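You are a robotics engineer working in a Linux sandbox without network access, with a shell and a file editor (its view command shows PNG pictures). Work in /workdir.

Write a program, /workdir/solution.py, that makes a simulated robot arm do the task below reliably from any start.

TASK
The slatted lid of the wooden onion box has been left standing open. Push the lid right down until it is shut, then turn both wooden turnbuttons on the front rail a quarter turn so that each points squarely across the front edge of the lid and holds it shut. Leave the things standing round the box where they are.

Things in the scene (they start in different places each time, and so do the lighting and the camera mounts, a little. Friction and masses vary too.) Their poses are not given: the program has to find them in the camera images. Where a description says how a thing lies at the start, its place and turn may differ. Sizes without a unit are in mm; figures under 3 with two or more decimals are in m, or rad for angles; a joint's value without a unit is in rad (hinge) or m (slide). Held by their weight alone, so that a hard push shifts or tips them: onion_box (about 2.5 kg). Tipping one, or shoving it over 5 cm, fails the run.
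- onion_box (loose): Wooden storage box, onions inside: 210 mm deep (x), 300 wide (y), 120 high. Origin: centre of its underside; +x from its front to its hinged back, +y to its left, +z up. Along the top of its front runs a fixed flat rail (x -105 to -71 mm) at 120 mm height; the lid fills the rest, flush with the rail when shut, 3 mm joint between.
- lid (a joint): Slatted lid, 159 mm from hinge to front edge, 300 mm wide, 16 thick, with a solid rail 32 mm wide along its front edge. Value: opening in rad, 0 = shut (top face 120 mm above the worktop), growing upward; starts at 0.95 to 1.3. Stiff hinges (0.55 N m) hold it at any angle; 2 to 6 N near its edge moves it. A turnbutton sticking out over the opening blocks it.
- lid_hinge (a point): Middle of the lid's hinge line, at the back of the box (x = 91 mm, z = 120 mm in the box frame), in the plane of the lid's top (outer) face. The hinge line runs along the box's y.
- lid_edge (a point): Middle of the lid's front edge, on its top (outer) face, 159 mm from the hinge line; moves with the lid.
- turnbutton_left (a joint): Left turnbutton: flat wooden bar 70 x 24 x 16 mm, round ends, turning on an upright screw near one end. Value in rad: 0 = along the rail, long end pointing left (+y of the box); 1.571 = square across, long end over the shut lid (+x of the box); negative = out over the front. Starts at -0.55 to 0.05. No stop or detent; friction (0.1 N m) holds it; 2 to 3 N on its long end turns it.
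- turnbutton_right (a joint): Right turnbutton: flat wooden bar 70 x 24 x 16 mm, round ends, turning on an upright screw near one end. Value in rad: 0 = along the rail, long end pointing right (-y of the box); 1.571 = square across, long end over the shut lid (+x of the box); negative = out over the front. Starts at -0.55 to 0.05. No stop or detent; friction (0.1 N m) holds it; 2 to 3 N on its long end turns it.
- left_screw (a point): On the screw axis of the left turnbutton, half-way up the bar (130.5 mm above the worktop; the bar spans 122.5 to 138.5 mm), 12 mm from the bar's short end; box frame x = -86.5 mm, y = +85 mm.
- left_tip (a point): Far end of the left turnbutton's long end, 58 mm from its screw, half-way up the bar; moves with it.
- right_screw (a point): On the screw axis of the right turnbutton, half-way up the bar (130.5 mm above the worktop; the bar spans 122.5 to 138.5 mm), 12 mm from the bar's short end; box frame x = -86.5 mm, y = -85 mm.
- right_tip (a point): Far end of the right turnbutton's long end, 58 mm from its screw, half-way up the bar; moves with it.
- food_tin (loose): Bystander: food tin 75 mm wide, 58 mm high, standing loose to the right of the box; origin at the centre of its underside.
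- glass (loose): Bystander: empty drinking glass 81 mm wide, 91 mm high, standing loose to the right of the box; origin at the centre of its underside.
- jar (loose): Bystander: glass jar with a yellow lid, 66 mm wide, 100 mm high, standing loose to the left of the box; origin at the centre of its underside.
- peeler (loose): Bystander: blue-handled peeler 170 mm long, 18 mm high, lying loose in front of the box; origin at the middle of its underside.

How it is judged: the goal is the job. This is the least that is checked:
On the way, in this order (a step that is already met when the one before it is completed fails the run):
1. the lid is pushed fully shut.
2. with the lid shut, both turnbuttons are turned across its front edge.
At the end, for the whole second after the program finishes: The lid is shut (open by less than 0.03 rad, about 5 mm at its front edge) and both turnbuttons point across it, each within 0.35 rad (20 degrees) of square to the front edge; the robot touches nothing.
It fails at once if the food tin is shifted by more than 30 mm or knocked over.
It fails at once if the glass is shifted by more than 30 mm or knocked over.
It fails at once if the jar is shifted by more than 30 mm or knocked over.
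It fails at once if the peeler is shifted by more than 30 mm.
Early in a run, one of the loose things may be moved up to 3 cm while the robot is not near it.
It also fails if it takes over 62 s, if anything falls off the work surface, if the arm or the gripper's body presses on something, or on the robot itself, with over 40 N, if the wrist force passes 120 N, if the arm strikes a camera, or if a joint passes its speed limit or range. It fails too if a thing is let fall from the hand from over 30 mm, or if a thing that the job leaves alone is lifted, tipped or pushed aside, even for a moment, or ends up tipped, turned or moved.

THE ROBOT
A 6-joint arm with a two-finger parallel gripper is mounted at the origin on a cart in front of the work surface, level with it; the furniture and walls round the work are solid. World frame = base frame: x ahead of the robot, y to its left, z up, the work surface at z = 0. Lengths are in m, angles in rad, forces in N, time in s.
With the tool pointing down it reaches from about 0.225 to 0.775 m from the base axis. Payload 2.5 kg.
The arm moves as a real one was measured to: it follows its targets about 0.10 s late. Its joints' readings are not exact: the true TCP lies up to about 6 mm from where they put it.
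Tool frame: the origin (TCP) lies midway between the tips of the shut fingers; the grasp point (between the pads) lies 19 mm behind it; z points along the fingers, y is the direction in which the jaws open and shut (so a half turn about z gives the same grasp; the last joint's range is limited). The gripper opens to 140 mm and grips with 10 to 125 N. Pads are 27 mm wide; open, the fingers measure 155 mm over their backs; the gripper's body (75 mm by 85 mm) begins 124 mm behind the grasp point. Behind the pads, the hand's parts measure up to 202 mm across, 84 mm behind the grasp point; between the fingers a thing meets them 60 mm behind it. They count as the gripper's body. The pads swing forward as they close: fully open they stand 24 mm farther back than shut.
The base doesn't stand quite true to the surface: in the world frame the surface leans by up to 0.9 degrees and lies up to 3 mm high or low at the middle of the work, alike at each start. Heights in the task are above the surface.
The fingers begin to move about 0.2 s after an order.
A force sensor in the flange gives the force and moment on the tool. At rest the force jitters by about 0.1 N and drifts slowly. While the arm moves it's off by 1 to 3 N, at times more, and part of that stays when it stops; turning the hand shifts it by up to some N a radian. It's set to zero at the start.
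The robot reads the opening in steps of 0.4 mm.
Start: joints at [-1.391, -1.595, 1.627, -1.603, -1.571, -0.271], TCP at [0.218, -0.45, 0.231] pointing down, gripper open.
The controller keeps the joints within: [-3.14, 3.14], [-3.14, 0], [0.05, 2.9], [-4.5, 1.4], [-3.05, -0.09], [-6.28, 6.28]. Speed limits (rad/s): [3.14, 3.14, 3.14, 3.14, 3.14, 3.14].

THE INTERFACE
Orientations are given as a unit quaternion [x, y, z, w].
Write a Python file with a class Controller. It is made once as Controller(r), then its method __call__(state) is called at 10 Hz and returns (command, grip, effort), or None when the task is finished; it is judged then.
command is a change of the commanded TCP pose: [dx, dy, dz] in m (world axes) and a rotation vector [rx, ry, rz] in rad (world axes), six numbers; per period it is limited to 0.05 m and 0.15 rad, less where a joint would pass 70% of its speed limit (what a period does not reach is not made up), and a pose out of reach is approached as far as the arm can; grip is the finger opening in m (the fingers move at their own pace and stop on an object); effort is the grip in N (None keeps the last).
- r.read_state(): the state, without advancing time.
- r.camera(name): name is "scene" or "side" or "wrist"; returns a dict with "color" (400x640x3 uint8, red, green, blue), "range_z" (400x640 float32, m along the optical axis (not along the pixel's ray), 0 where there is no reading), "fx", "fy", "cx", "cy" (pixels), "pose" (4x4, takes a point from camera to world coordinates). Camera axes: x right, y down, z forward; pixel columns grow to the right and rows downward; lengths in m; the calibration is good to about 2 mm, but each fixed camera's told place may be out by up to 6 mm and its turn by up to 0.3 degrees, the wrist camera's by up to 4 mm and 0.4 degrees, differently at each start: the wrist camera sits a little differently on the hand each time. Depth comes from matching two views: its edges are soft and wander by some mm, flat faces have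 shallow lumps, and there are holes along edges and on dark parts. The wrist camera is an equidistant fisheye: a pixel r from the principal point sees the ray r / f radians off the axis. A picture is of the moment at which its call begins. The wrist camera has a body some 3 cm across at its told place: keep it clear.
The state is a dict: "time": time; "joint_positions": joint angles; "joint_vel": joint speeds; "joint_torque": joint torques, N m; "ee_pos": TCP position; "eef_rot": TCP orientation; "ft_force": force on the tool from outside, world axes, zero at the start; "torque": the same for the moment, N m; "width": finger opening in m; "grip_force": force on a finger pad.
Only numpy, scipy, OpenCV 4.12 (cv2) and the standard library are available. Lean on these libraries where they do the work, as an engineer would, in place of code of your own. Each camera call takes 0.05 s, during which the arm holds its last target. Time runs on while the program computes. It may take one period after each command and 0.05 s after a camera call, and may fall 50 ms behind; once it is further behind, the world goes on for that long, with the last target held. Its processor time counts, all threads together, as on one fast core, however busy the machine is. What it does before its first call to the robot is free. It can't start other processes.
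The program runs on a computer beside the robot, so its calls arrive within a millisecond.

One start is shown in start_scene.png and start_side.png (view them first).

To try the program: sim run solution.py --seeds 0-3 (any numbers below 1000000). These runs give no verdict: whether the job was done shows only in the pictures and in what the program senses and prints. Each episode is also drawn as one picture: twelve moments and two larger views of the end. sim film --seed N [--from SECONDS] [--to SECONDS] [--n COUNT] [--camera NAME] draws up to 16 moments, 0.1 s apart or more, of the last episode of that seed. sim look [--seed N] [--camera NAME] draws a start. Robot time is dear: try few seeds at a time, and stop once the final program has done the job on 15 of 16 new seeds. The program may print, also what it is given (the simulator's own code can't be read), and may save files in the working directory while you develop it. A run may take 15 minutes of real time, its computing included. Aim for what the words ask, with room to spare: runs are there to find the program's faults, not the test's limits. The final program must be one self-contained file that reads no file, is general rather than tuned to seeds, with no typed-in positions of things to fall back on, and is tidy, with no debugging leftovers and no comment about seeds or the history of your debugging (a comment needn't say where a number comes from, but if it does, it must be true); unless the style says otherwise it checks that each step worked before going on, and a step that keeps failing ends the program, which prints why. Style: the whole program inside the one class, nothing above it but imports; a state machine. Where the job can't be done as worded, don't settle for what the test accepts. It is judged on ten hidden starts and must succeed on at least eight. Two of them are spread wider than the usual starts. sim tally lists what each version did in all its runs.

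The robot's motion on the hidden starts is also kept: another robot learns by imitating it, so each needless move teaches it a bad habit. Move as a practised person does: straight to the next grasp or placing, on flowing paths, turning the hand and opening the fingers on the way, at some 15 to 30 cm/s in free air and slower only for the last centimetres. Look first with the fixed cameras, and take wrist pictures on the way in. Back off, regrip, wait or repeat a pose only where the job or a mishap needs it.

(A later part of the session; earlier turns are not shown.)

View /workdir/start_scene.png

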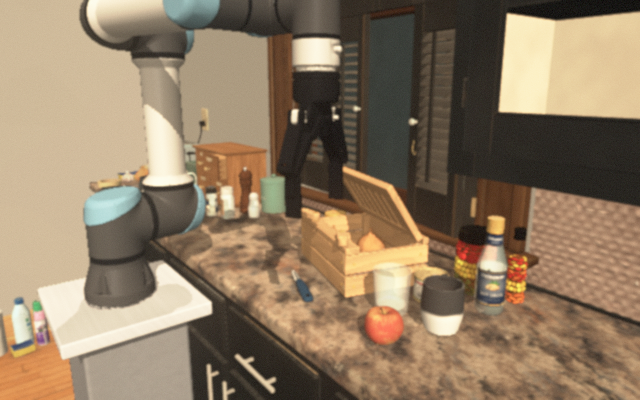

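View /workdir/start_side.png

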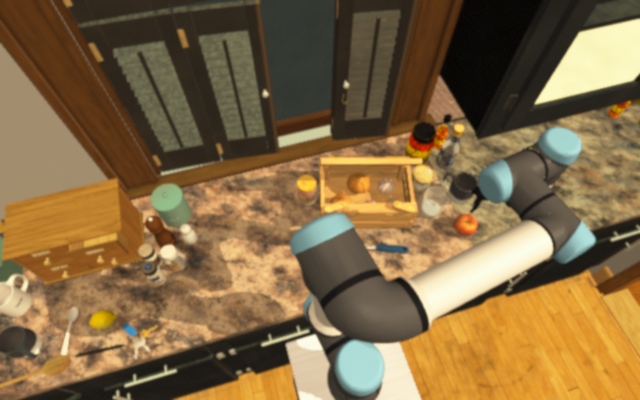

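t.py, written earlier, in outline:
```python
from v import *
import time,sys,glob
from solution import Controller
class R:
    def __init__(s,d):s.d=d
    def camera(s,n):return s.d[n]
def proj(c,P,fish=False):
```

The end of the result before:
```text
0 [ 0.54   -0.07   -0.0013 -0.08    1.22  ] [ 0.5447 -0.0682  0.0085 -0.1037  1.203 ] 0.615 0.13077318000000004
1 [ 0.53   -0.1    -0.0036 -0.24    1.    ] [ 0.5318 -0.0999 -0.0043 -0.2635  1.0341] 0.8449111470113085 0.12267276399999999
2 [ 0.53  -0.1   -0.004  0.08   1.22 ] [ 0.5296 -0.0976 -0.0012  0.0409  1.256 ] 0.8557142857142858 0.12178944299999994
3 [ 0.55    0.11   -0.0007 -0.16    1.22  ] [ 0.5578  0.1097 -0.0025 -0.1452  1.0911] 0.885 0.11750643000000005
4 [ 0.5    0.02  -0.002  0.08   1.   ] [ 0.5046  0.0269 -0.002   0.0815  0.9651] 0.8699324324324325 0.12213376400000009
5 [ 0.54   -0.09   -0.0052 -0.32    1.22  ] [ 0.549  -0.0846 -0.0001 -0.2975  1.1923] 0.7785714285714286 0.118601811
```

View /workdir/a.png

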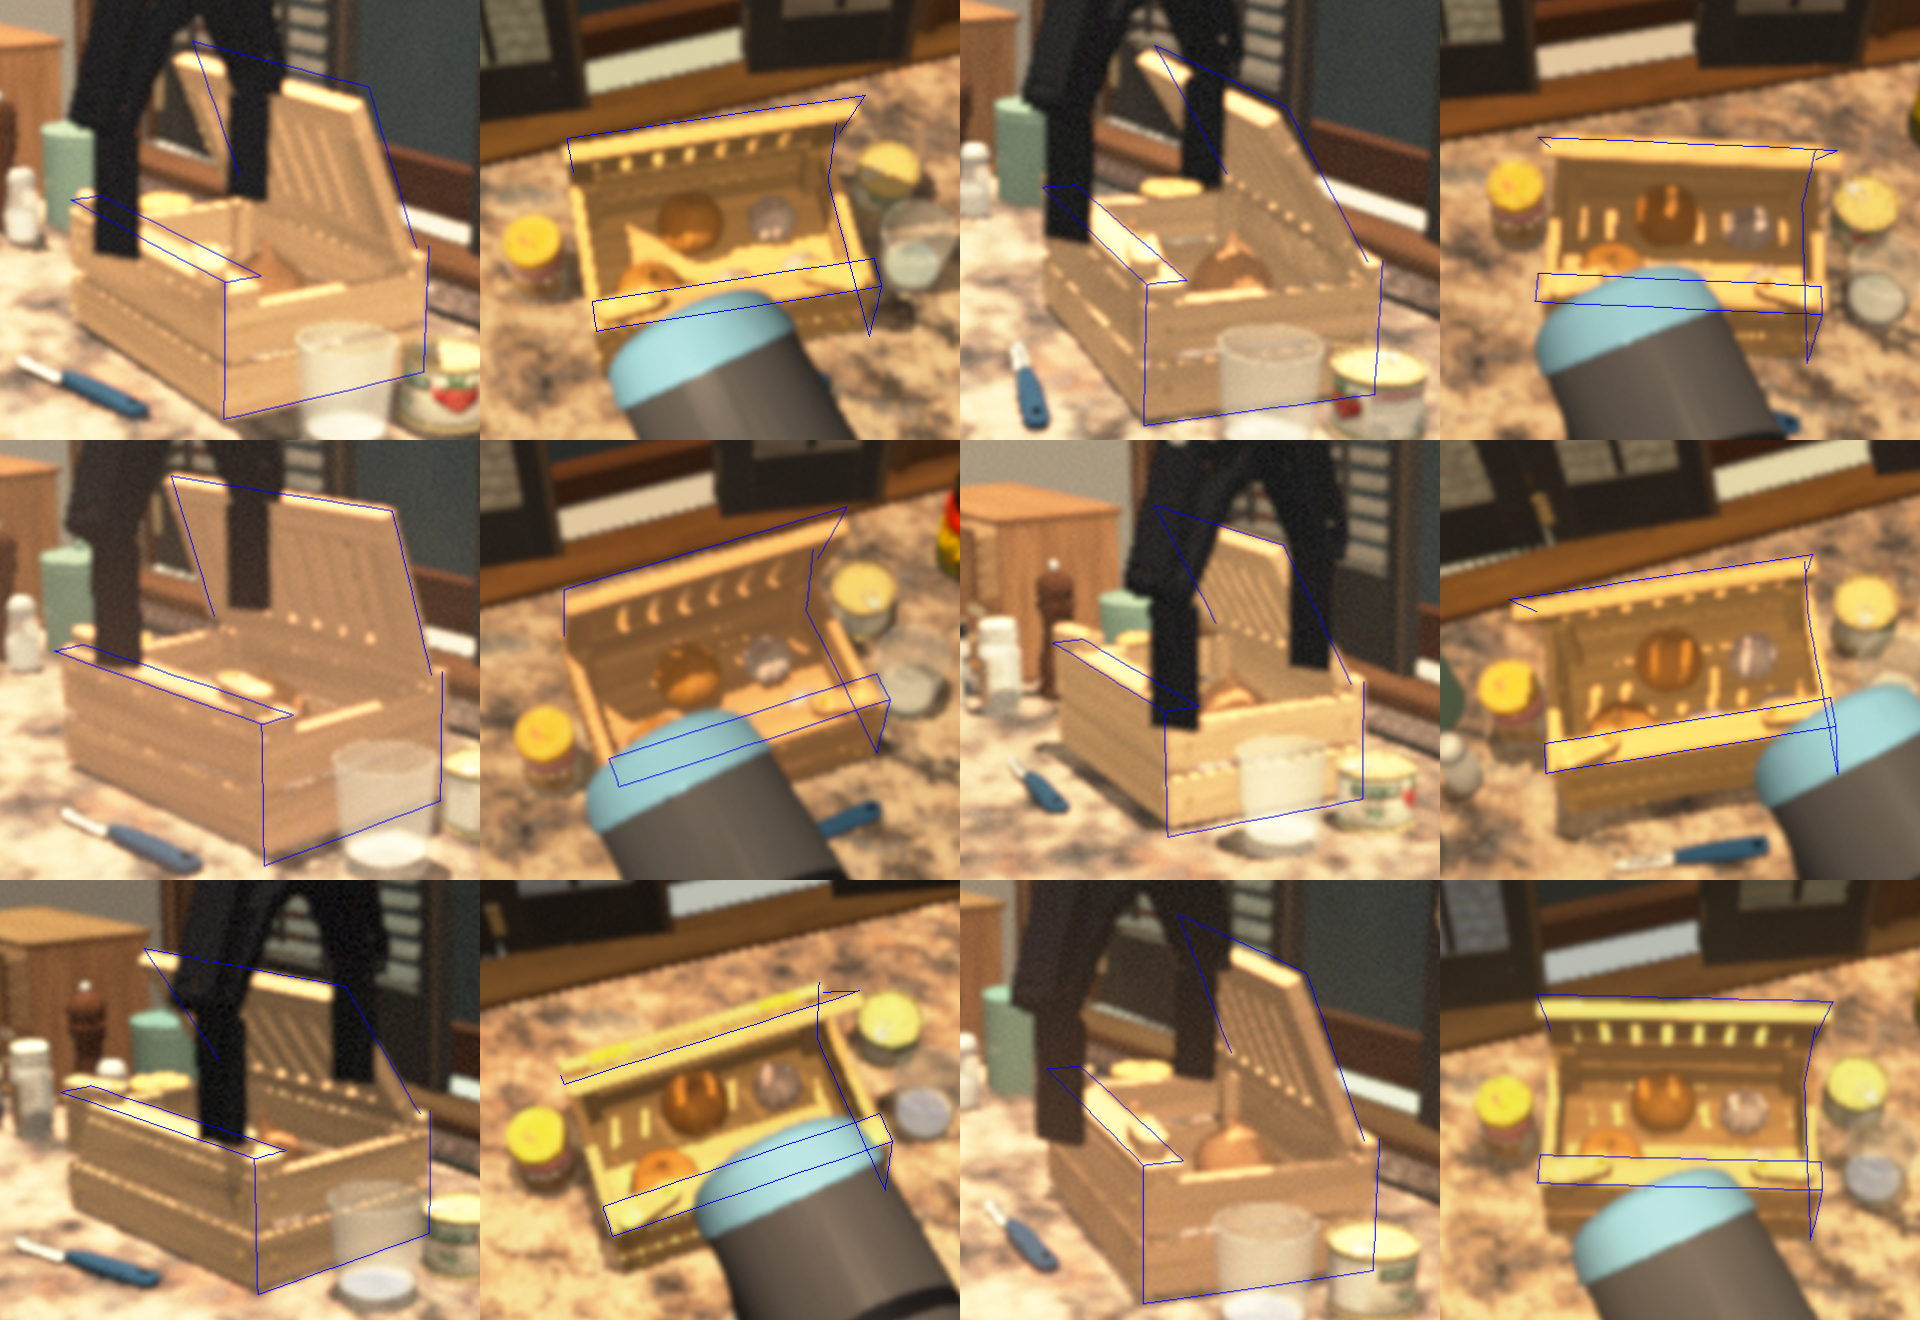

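```bash
cd /workdir; cp solution.py perc.py; cat > motion.txt <<'E'

    PUSH_RADIUS = 0.141
    FINGER_X, FINGER_Y = 0.0135, 0.010
    DOWN = Rotation.from_rotvec([0, np.pi, 0])

    def begin(self, points, speeds, tilts=None):
        pass

    def plan(self, controls, limit, turn=None, speed0=0.0, speed1=0.0):
        controls = np.array(controls)
        n = len(controls); k = min(3, n - 1)
        knots = np.r_[np.zeros(k), np.linspace(0, 1, n - k + 1), np.ones(k)]
        curve = BSpline(knots, controls, k)
        u = np.linspace(0, 1, 400)
        pts = curve(u); d1, d2 = curve(u, 1)[:, :3], curve(u, 2)[:, :3]
        bend = np.linalg.norm(np.cross(d1, d2), axis=1) / (np.linalg.norm(d1, axis=1) ** 3 + 1e-12)
        v = np.minimum(pts[:, 3], np.sqrt(0.8 / (bend + 1e-6)))
        ds = np.linalg.norm(np.diff(pts[:, :3], axis=0), axis=1)
        s = np.r_[0, np.cumsum(ds)]
        v[0], v[-1] = max(speed0,.005), max(speed1,.005)
        v = np.sqrt(np.min(v ** 2 + 2 * 0.6 * np.abs(s[:, None] - s), axis=1))
        t = np.r_[0, np.cumsum(2 * ds / (v[1:] + v[:-1]))]
        return t, s, pts

    def arc(self, a, tilt=0):
        return self.HINGE + self.PUSH_RADIUS * np.array([-np.cos(a), 0, np.sin(a)]) + [self.FINGER_X, 0, 0]

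    def __call__(self, st):
        import pickle
        if not hasattr(self, 'box'):
            e, sh = self.locate(); self.box = e[:4]; lid = e[4]; self.e = e
            self.pos = st['ee_pos'].copy(); self.rot = Rotation.from_quat(st['eef_rot'])
            S = self.to_box(self.pos, self.box)
            E = self.HINGE + self.LID_LENGTH * np.array([-np.cos(lid), 0, np.sin(lid)])
            B = self.arc(lid + 0.16)
            top = E[2] + 0.04
            mid = (S + E) / 2
            c = [[*S, .3], [mid[0], mid[1], top, .3], [E[0] - .01, -.09, top+.005, .3], [B[0] + .012, -.025, top, .2], [*self.arc(lid + .2), .12]]
            c += [[*self.arc(a), .12] for a in np.linspace(lid, .2, 7)] + [[*self.arc(.1), .04], [*self.arc(.05), .015], [*self.arc(0), .01], [*self.arc(-.05), .01], [*self.arc(-.1), .01]]
            self.T, self.s, self.P = self.plan(c, 0)
            i = np.argmin(np.linalg.norm(self.P[:, :3] - B, axis=1))
            Rb = self.box_rotation(self.box)
            self.sl = Slerp([0, 1, 2], Rotation.concatenate([Rb.inv() * self.rot, Rotation.from_rotvec([0, -.2, 0]) * self.DOWN, self.DOWN]))
            self.keys = [0, self.T[i] - .3, self.T[i] + 1.2]
            self.k = 0; self.log = []; self.shots = []; self.mode = 0; self.f = []
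        self.k += 1; t = self.k * .1
        self.log.append((st, self.pos.copy(), self.rot.as_quat()))
        if self.k % 4 == 0 and self.k > 10 and (t < self.keys[2] + .5 or self.mode):
            self.shots.append((self.k, self.r.camera('wrist')))
        Rb = self.box_rotation(self.box)
        if self.mode == 0:
            p = np.array([np.interp(t, self.T, self.P[:, j]) for j in range(3)])
            if p[2] < .135 and t > self.keys[1] and (st['ft_force'][2] > 12 or t > self.T[-1]):
                self.mode = 1; self.p = self.to_box(self.pos, self.box)
        if self.mode:
            self.mode += 1
            self.p = self.p + [0, 0, .008]; p = self.p
            if self.mode > 12:
                pickle.dump((self.e, self.lean.as_quat(), self.log, self.shots), open('data/m_%d.pkl' % round(self.e[1] * 1000), 'wb'))
                print(self.e)
                return None
        u = np.interp(t, self.keys, [0, 1, 2]); f = u % 1; u = u - f + f * f * (3 - 2 * f)
        pos = Rb.apply(p) + self.box[:3]; rot = Rb * self.sl(u)
        cmd = np.r_[pos - self.pos, (rot * self.rot.inv()).as_rotvec()]
        self.pos, self.rot = pos, rot
        return cmd, 0.0, 40
E
cat perc.py motion.txt > dev.py; sim run dev.py --seeds 2-3; ls data pics
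```

```text
seed 2: ran (9.36 s, 0.11 s of it while the program computed)
  peaks (forces smoothed over 0.04 s; joint_speed as a share of its limit): {'wrist_N': 3.54, 'joint_speed': 0.64}
  printed:
    [ 0.54471114 -0.06823207  0.00847715 -0.10371652  1.20297195]
seed 3: ran (7.76 s, 0.11 s of it while the program computed)
  peaks (forces smoothed over 0.04 s; joint_speed as a share of its limit): {'wrist_N': 18.86, 'joint_speed': 0.68}
  printed:
    [ 0.5318243  -0.0998995  -0.00434021 -0.26345585  1.0341438 ]
seed 2 drawn, picture: /workdir/pics/film_8_2.png
seed 3 drawn, picture: /workdir/pics/film_8_3.png
2 run
data:
g0.pkl
g1.pkl
g2.pkl
g3.pkl
g4.pkl
g5.pkl
m_-100.pkl
m_-68.pkl

pics:
film_8_2.png
film_8_3.png
```

View /workdir/pics/film_8_3.png

```bash
cd /workdir; cat > u.py <<'E'
from t import *
from scipy.spatial.transform import Rotation
for f in('m_-100','m_-68'):
  e,lean,log,shots=pickle.load(open(f'data/{f}.pkl','rb'))
  for k,(st,p,q) in enumerate(log):
    if f=='m_-100' or k>55:print(k+1,round(st['time'],2),p,(st['ee_pos']-p)*1000,st['ft_force'].round(1),round(st['width'],3))
e,lean,log,shots=pickle.load(open(f'data/m_-100.pkl','rb'))
print([k for k,_ in shots])
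T=[c['color'][...,::-1] for k,c in shots];T+=[T[0]*0]*3
cv2.imwrite('a.png',np.vstack([np.hstack(T[i:i+3]) for i in range(0,len(shots),3)]))
E
python3 u.py
```

View /workdir/a.png

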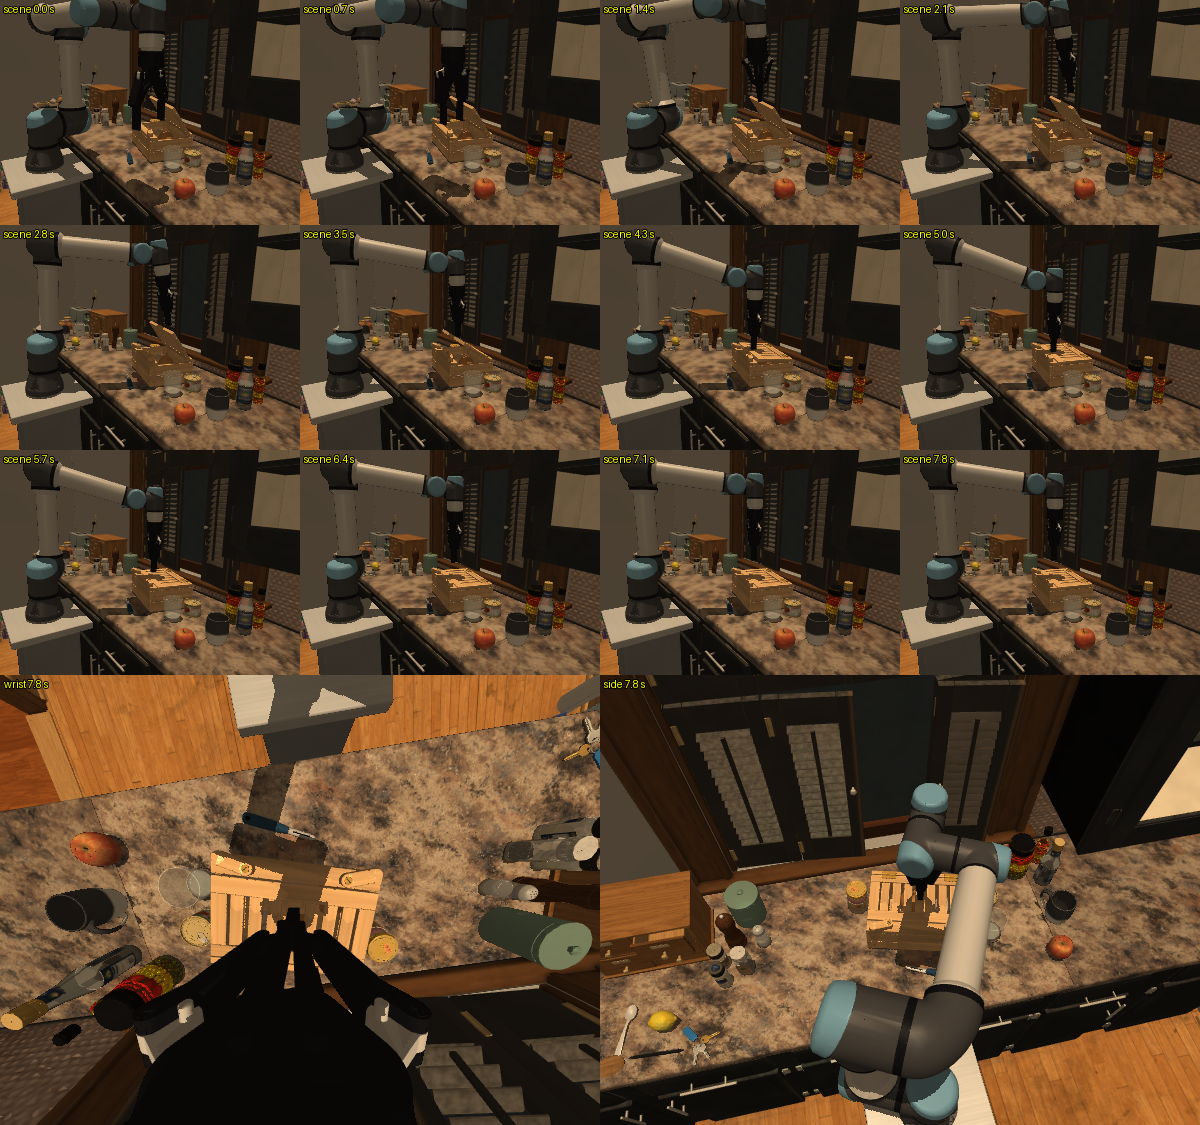

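```text
1 0.0 [ 0.2179 -0.4501  0.2312] [0. 0. 0.] [0. 0. 0.] 0.14
2 0.31 [ 0.2237 -0.4437  0.2334] [-4.3735 -4.694  -1.7141] [-0.8 -0.5 -1. ] 0.14
3 0.41 [ 0.2295 -0.4373  0.2355] [-5.1219 -5.5764 -1.9563] [-0.2 -0.2 -0.8] 0.14
4 0.51 [ 0.2369 -0.4293  0.2382] [-6.304  -6.8844 -2.3566] [-1.1 -1.4 -0.3] 0.118
5 0.61 [ 0.2508 -0.4143  0.2432] [-11.3535 -12.3368  -4.2217] [-1.3 -0.8  0.2] 0.093
6 0.71 [ 0.269  -0.3949  0.2495] [-15.325  -16.6519  -5.5289] [-0.4 -0.9 -1.1] 0.068
7 0.81 [ 0.2891 -0.3738  0.2562] [-17.2515 -18.6575  -5.9446] [-0.1 -0.6 -2.2] 0.043
8 0.91 [ 0.3094 -0.3528  0.2627] [-17.7747 -18.982   -5.7991] [ 0.5  0.3 -0.7] 0.018
9 1.01 [ 0.3301 -0.332   0.2689] [-18.0398 -18.901   -5.5389] [ 0.2 -1.  -0.8] 0.0
10 1.11 [ 0.3511 -0.3114  0.2747] [-18.3183 -18.7024  -5.2139] [ 1.3 -1.9 -0.9] 0.0
11 1.21 [ 0.3724 -0.2912  0.2801] [-18.6549 -18.4847  -4.8346] [ 0.2 -2.3 -0.6] 0.0
12 1.31 [ 0.3942 -0.2713  0.2849] [-19.0517 -18.1585  -4.3389] [ 0.5 -2.5  0.2] 0.0
13 1.46 [ 0.4164 -0.2521  0.2889] [-17.3902 -15.4961  -3.2396] [ 0.1 -4.  -0.4] 0.0
14 1.56 [ 0.4392 -0.2336  0.292 ] [-19.8366 -16.8874  -2.8845] [-0.9 -4.1 -0.8] 0.0
15 1.66 [ 0.4626 -0.2161  0.294 ] [-20.5746 -16.2292  -1.9114] [-1.  -2.1  0.6] 0.0
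16 1.76 [ 0.4862 -0.1999  0.2949] [-20.9152 -15.1759  -0.8538] [-0.2 -3.6  1.1] 0.0
17 1.91 [ 0.5094 -0.1846  0.2951] [-18.3032 -12.3653  -0.2072] [-1.8 -4.8 -0.9] 0.0
18 2.01 [ 0.5316 -0.1702  0.2946] [-19.651  -13.2488   0.5208] [-1.5 -2.4 -0.2] 0.0
19 2.11 [ 0.552  -0.1568  0.2925] [-18.4391 -12.4914   1.8   ] [-2.1 -2.6  0.8] 0.0
20 2.21 [ 0.569  -0.1442  0.2872] [-15.6088 -11.6381   4.3757] [-0.8 -3.2  0.2] 0.0
21 2.36 [ 0.579  -0.1331  0.2777] [-8.116  -8.8817  7.3546] [-1.1 -3.5  0.5] 0.0
22 2.46 [ 0.5819 -0.1236  0.2651] [-3.4522 -8.6931 10.6748] [-0.9 -3.3  1.4] 0.0
23 2.56 [ 0.579  -0.1166  0.2534] [ 1.6172 -6.6121 10.3444] [-0.7 -2.8  0.4] 0.0
24 2.66 [ 0.5718 -0.1116  0.2445] [ 5.6307 -4.6971  8.1009] [ 0.3 -3.  -1.1] 0.0
25 2.81 [ 0.5621 -0.1083  0.2382] [ 7.4283 -2.5861  5.0668] [ 0.1 -3.5  0.3] 0.0
26 2.91 [ 0.5523 -0.1057  0.2318] [ 8.5762 -2.4509  5.5432] [-1.  -3.  -1.1] 0.0
27 3.01 [ 0.5431 -0.1032  0.2245] [ 8.4658 -2.3222  6.5268] [ 0.4 -3.7  1.1] -0.0
28 3.11 [ 0.5346 -0.1009  0.2164] [ 8.0644 -2.1735  7.4282] [ 1.  -2.8  0.9] -0.0
29 3.26 [ 0.5268 -0.0988  0.2075] [ 6.6059 -1.7575  7.2857] [ 2.4 -3.2  2.1] 0.0
30 3.36 [ 0.5198 -0.0969  0.198 ] [ 6.6651 -1.7464  8.6002] [ 0.7 -3.5  2.1] 0.0
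31 3.46 [ 0.5135 -0.0952  0.1879] [ 5.9765 -1.5429  9.1814] [-0.7 -2.1  2.7] 0.0
32 3.56 [ 0.5081 -0.0937  0.1773] [ 5.1708 -1.3157  9.6314] [-1.5 -1.5  3.5] 0.0
33 3.71 [ 0.5037 -0.0925  0.1662] [ 3.799  -0.9422  8.9498] [-1.1 -1.7  3.9] 0.0
34 3.81 [ 0.5001 -0.0915  0.1548] [ 3.4389 -0.881  10.2048] [-0.9 -1.4  3.1] 0.0
35 3.91 [ 0.4975 -0.0908  0.1437] [ 2.5708 -0.6342 10.054 ] [-1.7 -1.3  2.9] 0.0
36 4.01 [ 0.496  -0.0904  0.1348] [ 1.4899 -0.3261  8.2522] [-1.8 -2.3  2.6] 0.0
37 4.16 [ 0.4953 -0.0902  0.1292] [ 0.5422 -0.0421  4.6467] [-1.4 -1.9  2.4] 0.0
38 4.26 [ 0.495  -0.0901  0.1257] [0.2435 0.0572 3.4333] [-1.5 -1.8  1.8] 0.0
39 4.36 [ 0.4949 -0.0901  0.1233] [0.1008 0.1064 2.4172] [-1.9 -2.4  1.9] 0.0
40 4.46 [ 0.4949 -0.0901  0.1214] [-0.0019  0.1397  1.7885] [-2.5 -1.8  2.1] 0.0
41 4.56 [ 0.4948 -0.0901  0.1198] [-0.0492  0.1387  1.4569] [-2.2 -1.6  1.6] 0.0
42 4.66 [ 0.4948 -0.09    0.1185] [-0.0677  0.134   1.2673] [-2.1 -1.5  1.9] 0.0
43 4.76 [ 0.4948 -0.09    0.1172] [-0.0837  0.1409  1.1477] [-2.4 -1.3  1.5] 0.0
44 4.86 [ 0.4948 -0.09    0.116 ] [-0.0936  0.138   1.0605] [-2.3 -1.4  1.9] 0.0
45 4.96 [ 0.4948 -0.09    0.1149] [-0.1089  0.1362  1.0178] [-2.4 -1.8  1.5] 0.0
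46 5.06 [ 0.4948 -0.0901  0.1138] [-0.1067  0.1464  0.9801] [-2.  -1.9  1.6] 0.0
47 5.16 [ 0.4949 -0.0901  0.1128] [-0.1187  0.1307  0.9559] [-2.  -2.1  1.5] -0.0
48 5.26 [ 0.4949 -0.0901  0.1118] [-0.0633  0.0921  1.3024] [-8.3  0.7 17.2] 0.0
49 5.36 [ 0.4948 -0.09    0.1198] [-0.0889  0.1189 -5.5501] [-0.4 -2.9 -1.2] 0.0
50 5.46 [ 0.4947 -0.09    0.1278] [ 0.0198  0.0014 -7.052 ] [-0.7 -2.9 -0.6] 0.0
51 5.56 [ 0.4945 -0.09    0.1358] [ 0.1164 -0.0426 -7.123 ] [-0.1 -3.1 -1.1] 0.0
52 5.66 [ 0.4944 -0.09    0.1438] [ 0.132  -0.0399 -7.1287] [-0.9 -3.  -0.5] 0.0
53 5.81 [ 0.4943 -0.0899  0.1518] [ 0.0584 -0.0123 -6.3428] [-0.8 -3.  -1.2] 0.0
54 5.91 [ 0.4942 -0.0899  0.1598] [ 0.0902 -0.0066 -7.0835] [-1.8 -2.8 -1.1] 0.0
55 6.01 [ 0.4941 -0.0899  0.1678] [ 0.1281 -0.0297 -7.1301] [-1.5 -2.9 -1.2] 0.0
56 6.11 [ 0.4939 -0.0899  0.1757] [ 0.1373 -0.0432 -7.1244] [-0.7 -3.1 -0.2] 0.0
57 6.26 [ 0.4938 -0.0898  0.1837] [ 0.0617 -0.0107 -6.3331] [-0.8 -2.3 -1.2] 0.0
58 6.36 [ 0.4937 -0.0898  0.1917] [ 0.086  -0.0123 -7.079 ] [-0.7 -2.4 -1.3] 0.0
59 6.46 [ 0.4936 -0.0898  0.1997] [ 0.1297 -0.0336 -7.1236] [-0.4 -3.2 -0.7] 0.0
57 6.21 [ 0.5068 -0.0652  0.1195] [-0.1393 -0.0147  0.9125] [-4.6 -0.1  1.6] -0.0
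58 6.31 [ 0.5068 -0.0652  0.1185] [-0.1409 -0.0143  0.9175] [-4.5 -0.3  1.3] -0.0
59 6.41 [ 0.5069 -0.0652  0.1175] [-0.1319 -0.0196  0.9238] [-4.7 -0.5  1.3] -0.0
60 6.51 [ 0.507  -0.0652  0.1166] [-0.1464 -0.0224  0.9144] [-5.  -0.4  1.6] -0.0
61 6.61 [ 0.5071 -0.0652  0.1156] [-0.1463 -0.0177  0.9158] [-4.9 -0.4  1.1] -0.0
62 6.71 [ 0.5072 -0.0652  0.1146] [-0.1383 -0.0147  0.9288] [-4.4 -0.3  1.1] -0.0
63 6.81 [ 0.5073 -0.0652  0.1138] [-0.1414 -0.0078  0.7406] [-4.2 -0.4  1.7] -0.0
64 6.91 [ 0.5071 -0.0652  0.1218] [-0.1562  0.1083 -5.9931] [-4.  -0.1 -0.7] -0.0
65 7.06 [ 0.507  -0.0653  0.1298] [ 0.0328  0.0544 -6.3507] [-3.5 -0.2 -1.1] -0.0
66 7.16 [ 0.5068 -0.0653  0.1378] [ 0.0836  0.0464 -7.1026] [-3.3 -0.4 -0.1] -0.0
67 7.26 [ 0.5067 -0.0654  0.1458] [ 0.1411  0.0376 -7.131 ] [-3.7 -0.6 -0.2] -0.0
68 7.36 [ 0.5065 -0.0654  0.1538] [ 0.1547  0.018  -7.1161] [-3.7  0.2 -0.3] -0.0
69 7.51 [ 0.5064 -0.0655  0.1618] [ 0.0785  0.045  -6.3324] [-3.2 -0.4 -1.6] -0.0
70 7.61 [ 0.5063 -0.0655  0.1698] [ 0.1012  0.0447 -7.0833] [-3.1 -0.5  0.3] -0.0
71 7.71 [ 0.5061 -0.0656  0.1778] [ 0.1447  0.0317 -7.1297] [-3.7 -0.5 -1. ] -0.0
72 7.81 [ 0.506  -0.0656  0.1858] [ 0.1559  0.0153 -7.1142] [-4.3 -0.6 -0.4] -0.0
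73 7.96 [ 0.5058 -0.0657  0.1938] [ 0.0756  0.0469 -6.3381] [-4.  -0.4 -0.7] -0.0
74 8.06 [ 0.5057 -0.0657  0.2018] [ 0.11    0.0418 -7.0712] [-3.8  0.   0.2] -0.0
[12, 16, 20, 24, 28, 32, 36, 52, 56]
```

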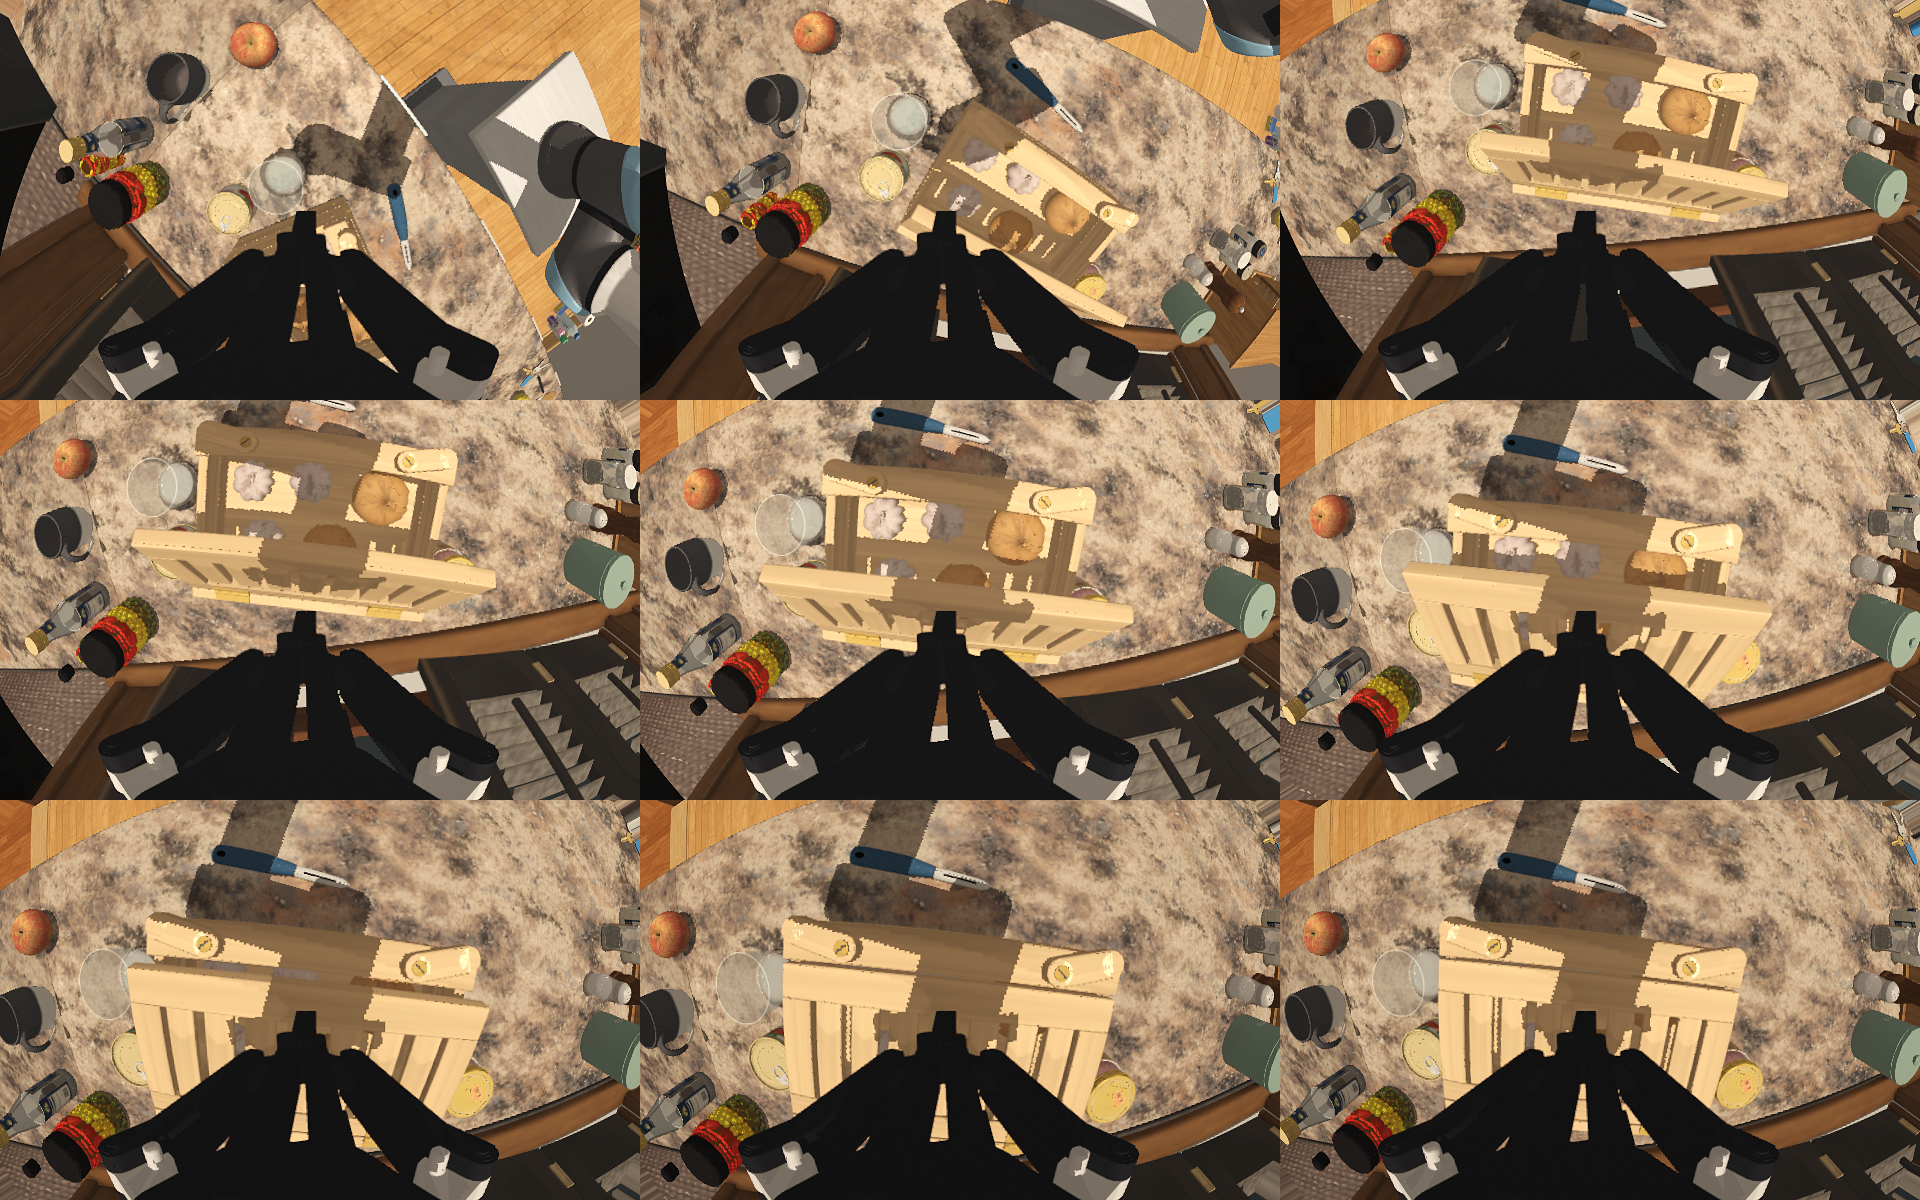

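```bash
cd /workdir; cat > u2.py <<'E'
from t import *
from scipy.spatial.transform import Rotation
T=[]
for f in('m_-100','m_-68'):
  e0,lean,log,shots=pickle.load(open(f'data/{f}.pkl','rb'));print(e0)
  for k,c in shots:
    C=Controller(R({'wrist':c}));C.lean=Rotation.from_quat(lean)
    st=log[k-1][0];Rt=Rotation.from_quat(st['eef_rot'])
    v=C.cloud('wrist',2);e=e0.copy()
    if k>24:
        p=C.to_box(st['ee_pos'],e0)-C.HINGE;e[4]=max(0,min(e0[4],np.arctan2(p[2],-p[0]+.0135))) if k<45 else 0
    t=time.process_time()
    for g in(.03,.012):e,s=C.fit_box([v],e,g,.002)
    print(k,e,round(s,2),round(time.process_time()-t,3),Rt.inv().apply(c['pose'][:3,3]-st['ee_pos']),(Rt.inv()*Rotation.from_matrix(c['pose'][:3,:3])).as_rotvec())
    if k in(16,20,36,52,64):
        P,col=cloud(c,True);L=C.to_box(P,e)
        im=np.zeros((330,420),np.uint8);o=np.argsort(L[:,2]);L=L[o]
        i=((.15-L[:,0])*1000).astype(int);j=((.21-L[:,1])*1000).astype(int);m=(i>=0)&(i<330)&(j>=0)&(j<420)&(L[:,2]<.2)
        im[i[m],j[m]]=np.clip((L[m,2]-.1)/.05*255,1,255);h=cv2.applyColorMap(im,cv2.COLORMAP_TURBO);h[im==0]=0
        cv2.rectangle(h,(60,45),(360,255),(255,255,255));[cv2.circle(h,(210+q,236),12,(255,255,255)) for q in(85,-85)]
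        T.append(np.vstack([draw(C,c,e,True,1)[0][:,110:530],h]))
cv2.imwrite('a.png',np.vstack([np.hstack(T[i:i+4]) for i in(0,4)]))
E
OMP_NUM_THREADS=1 python3 u2.py
```

View /workdir/a.png

```text
[ 0.5318 -0.0999 -0.0043 -0.2635  1.0341]
12 [ 0.5301 -0.0956 -0.0043 -0.2428  0.8667] 0.93 0.02 [ 0.0729  0.0076 -0.224 ] [-0.1749 -0.1755  1.563 ]
16 [ 0.5313 -0.0987 -0.005  -0.2459  0.9832] 0.93 0.013 [ 0.0729  0.0076 -0.224 ] [-0.1749 -0.1755  1.563 ]
20 [ 0.5296 -0.1016 -0.0062 -0.2434  0.9902] 0.93 0.011 [ 0.0729  0.0076 -0.224 ] [-0.1749 -0.1756  1.563 ]
24 [ 0.5298 -0.1026 -0.006  -0.2471  0.9911] 0.93 0.011 [ 0.0729  0.0076 -0.224 ] [-0.1749 -0.1755  1.563 ]
28 [ 0.5303 -0.1018 -0.0062 -0.2483  0.8931] 0.93 0.011 [ 0.0729  0.0076 -0.224 ] [-0.1749 -0.1756  1.563 ]
32 [ 0.531  -0.1011 -0.0058 -0.2523  0.5505] 0.92 0.009 [ 0.0729  0.0076 -0.224 ] [-0.1749 -0.1755  1.563 ]
36 [ 0.528  -0.1023 -0.0052 -0.2793  0.2171] 0.9 0.01 [ 0.0729  0.0076 -0.224 ] [-0.1749 -0.1756  1.563 ]
52 [ 0.5326 -0.0954 -0.0051 -0.2433 -0.0059] 0.89 0.011 [ 0.0729  0.0076 -0.224 ] [-0.1749 -0.1756  1.563 ]
56 [ 0.5323 -0.0975 -0.0054 -0.2446 -0.0065] 0.9 0.011 [ 0.0729  0.0076 -0.224 ] [-0.1749 -0.1755  1.563 ]
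[ 0.5447 -0.0682  0.0085 -0.1037  1.203 ]
12 [ 0.5467 -0.0617  0.0131 -0.0892  1.1439] 0.87 0.011 [ 0.0729  0.0076 -0.224 ] [-0.1749 -0.1755  1.563 ]
16 [ 0.5487 -0.0632  0.0131 -0.0809  0.9678] 0.8 0.018 [ 0.0729  0.0076 -0.224 ] [-0.1749 -0.1755  1.563 ]
20 [ 0.5551 -0.069   0.0126 -0.08    1.1374] 0.69 0.012 [ 0.0729  0.0076 -0.224 ] [-0.1749 -0.1756  1.563 ]
24 [ 0.5423 -0.0695  0.0112 -0.0769  1.1204] 0.64 0.011 [ 0.0729  0.0076 -0.224 ] [-0.1749 -0.1755  1.563 ]
28 [ 0.5514 -0.0697 -0.0057 -0.074   1.1472] 0.96 0.012 [ 0.0729  0.0076 -0.224 ] [-0.1749 -0.1756  1.563 ]
32 [ 0.5411 -0.0684  0.0103 -0.0763  0.8801] 0.61 0.01 [ 0.0729  0.0076 -0.224 ] [-0.1749 -0.1756  1.563 ]
36 [ 0.5494 -0.0679 -0.0066 -0.0773  0.6181] 0.89 0.012 [ 0.0729  0.0076 -0.224 ] [-0.1749 -0.1755  1.563 ]
40 [ 0.5529 -0.0693  0.01   -0.0838  0.1767] 0.64 0.013 [ 0.0729  0.0076 -0.224 ] [-0.1749 -0.1756  1.563 ]
64 [ 0.5495 -0.0665  0.0104 -0.087  -0.1174] 0.65 0.013 [ 0.0729  0.0076 -0.224 ] [-0.1749 -0.1756  1.563 ]
68 [ 0.5485 -0.0708  0.0102 -0.0898 -0.1191] 0.64 0.013 [ 0.0729  0.0076 -0.224 ] [-0.1749 -0.1755  1.563 ]
72 [ 0.5497 -0.0698  0.01   -0.0901 -0.12  ] 0.62 0.016 [ 0.0729  0.0076 -0.224 ] [-0.1749 -0.1755  1.563 ]
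```

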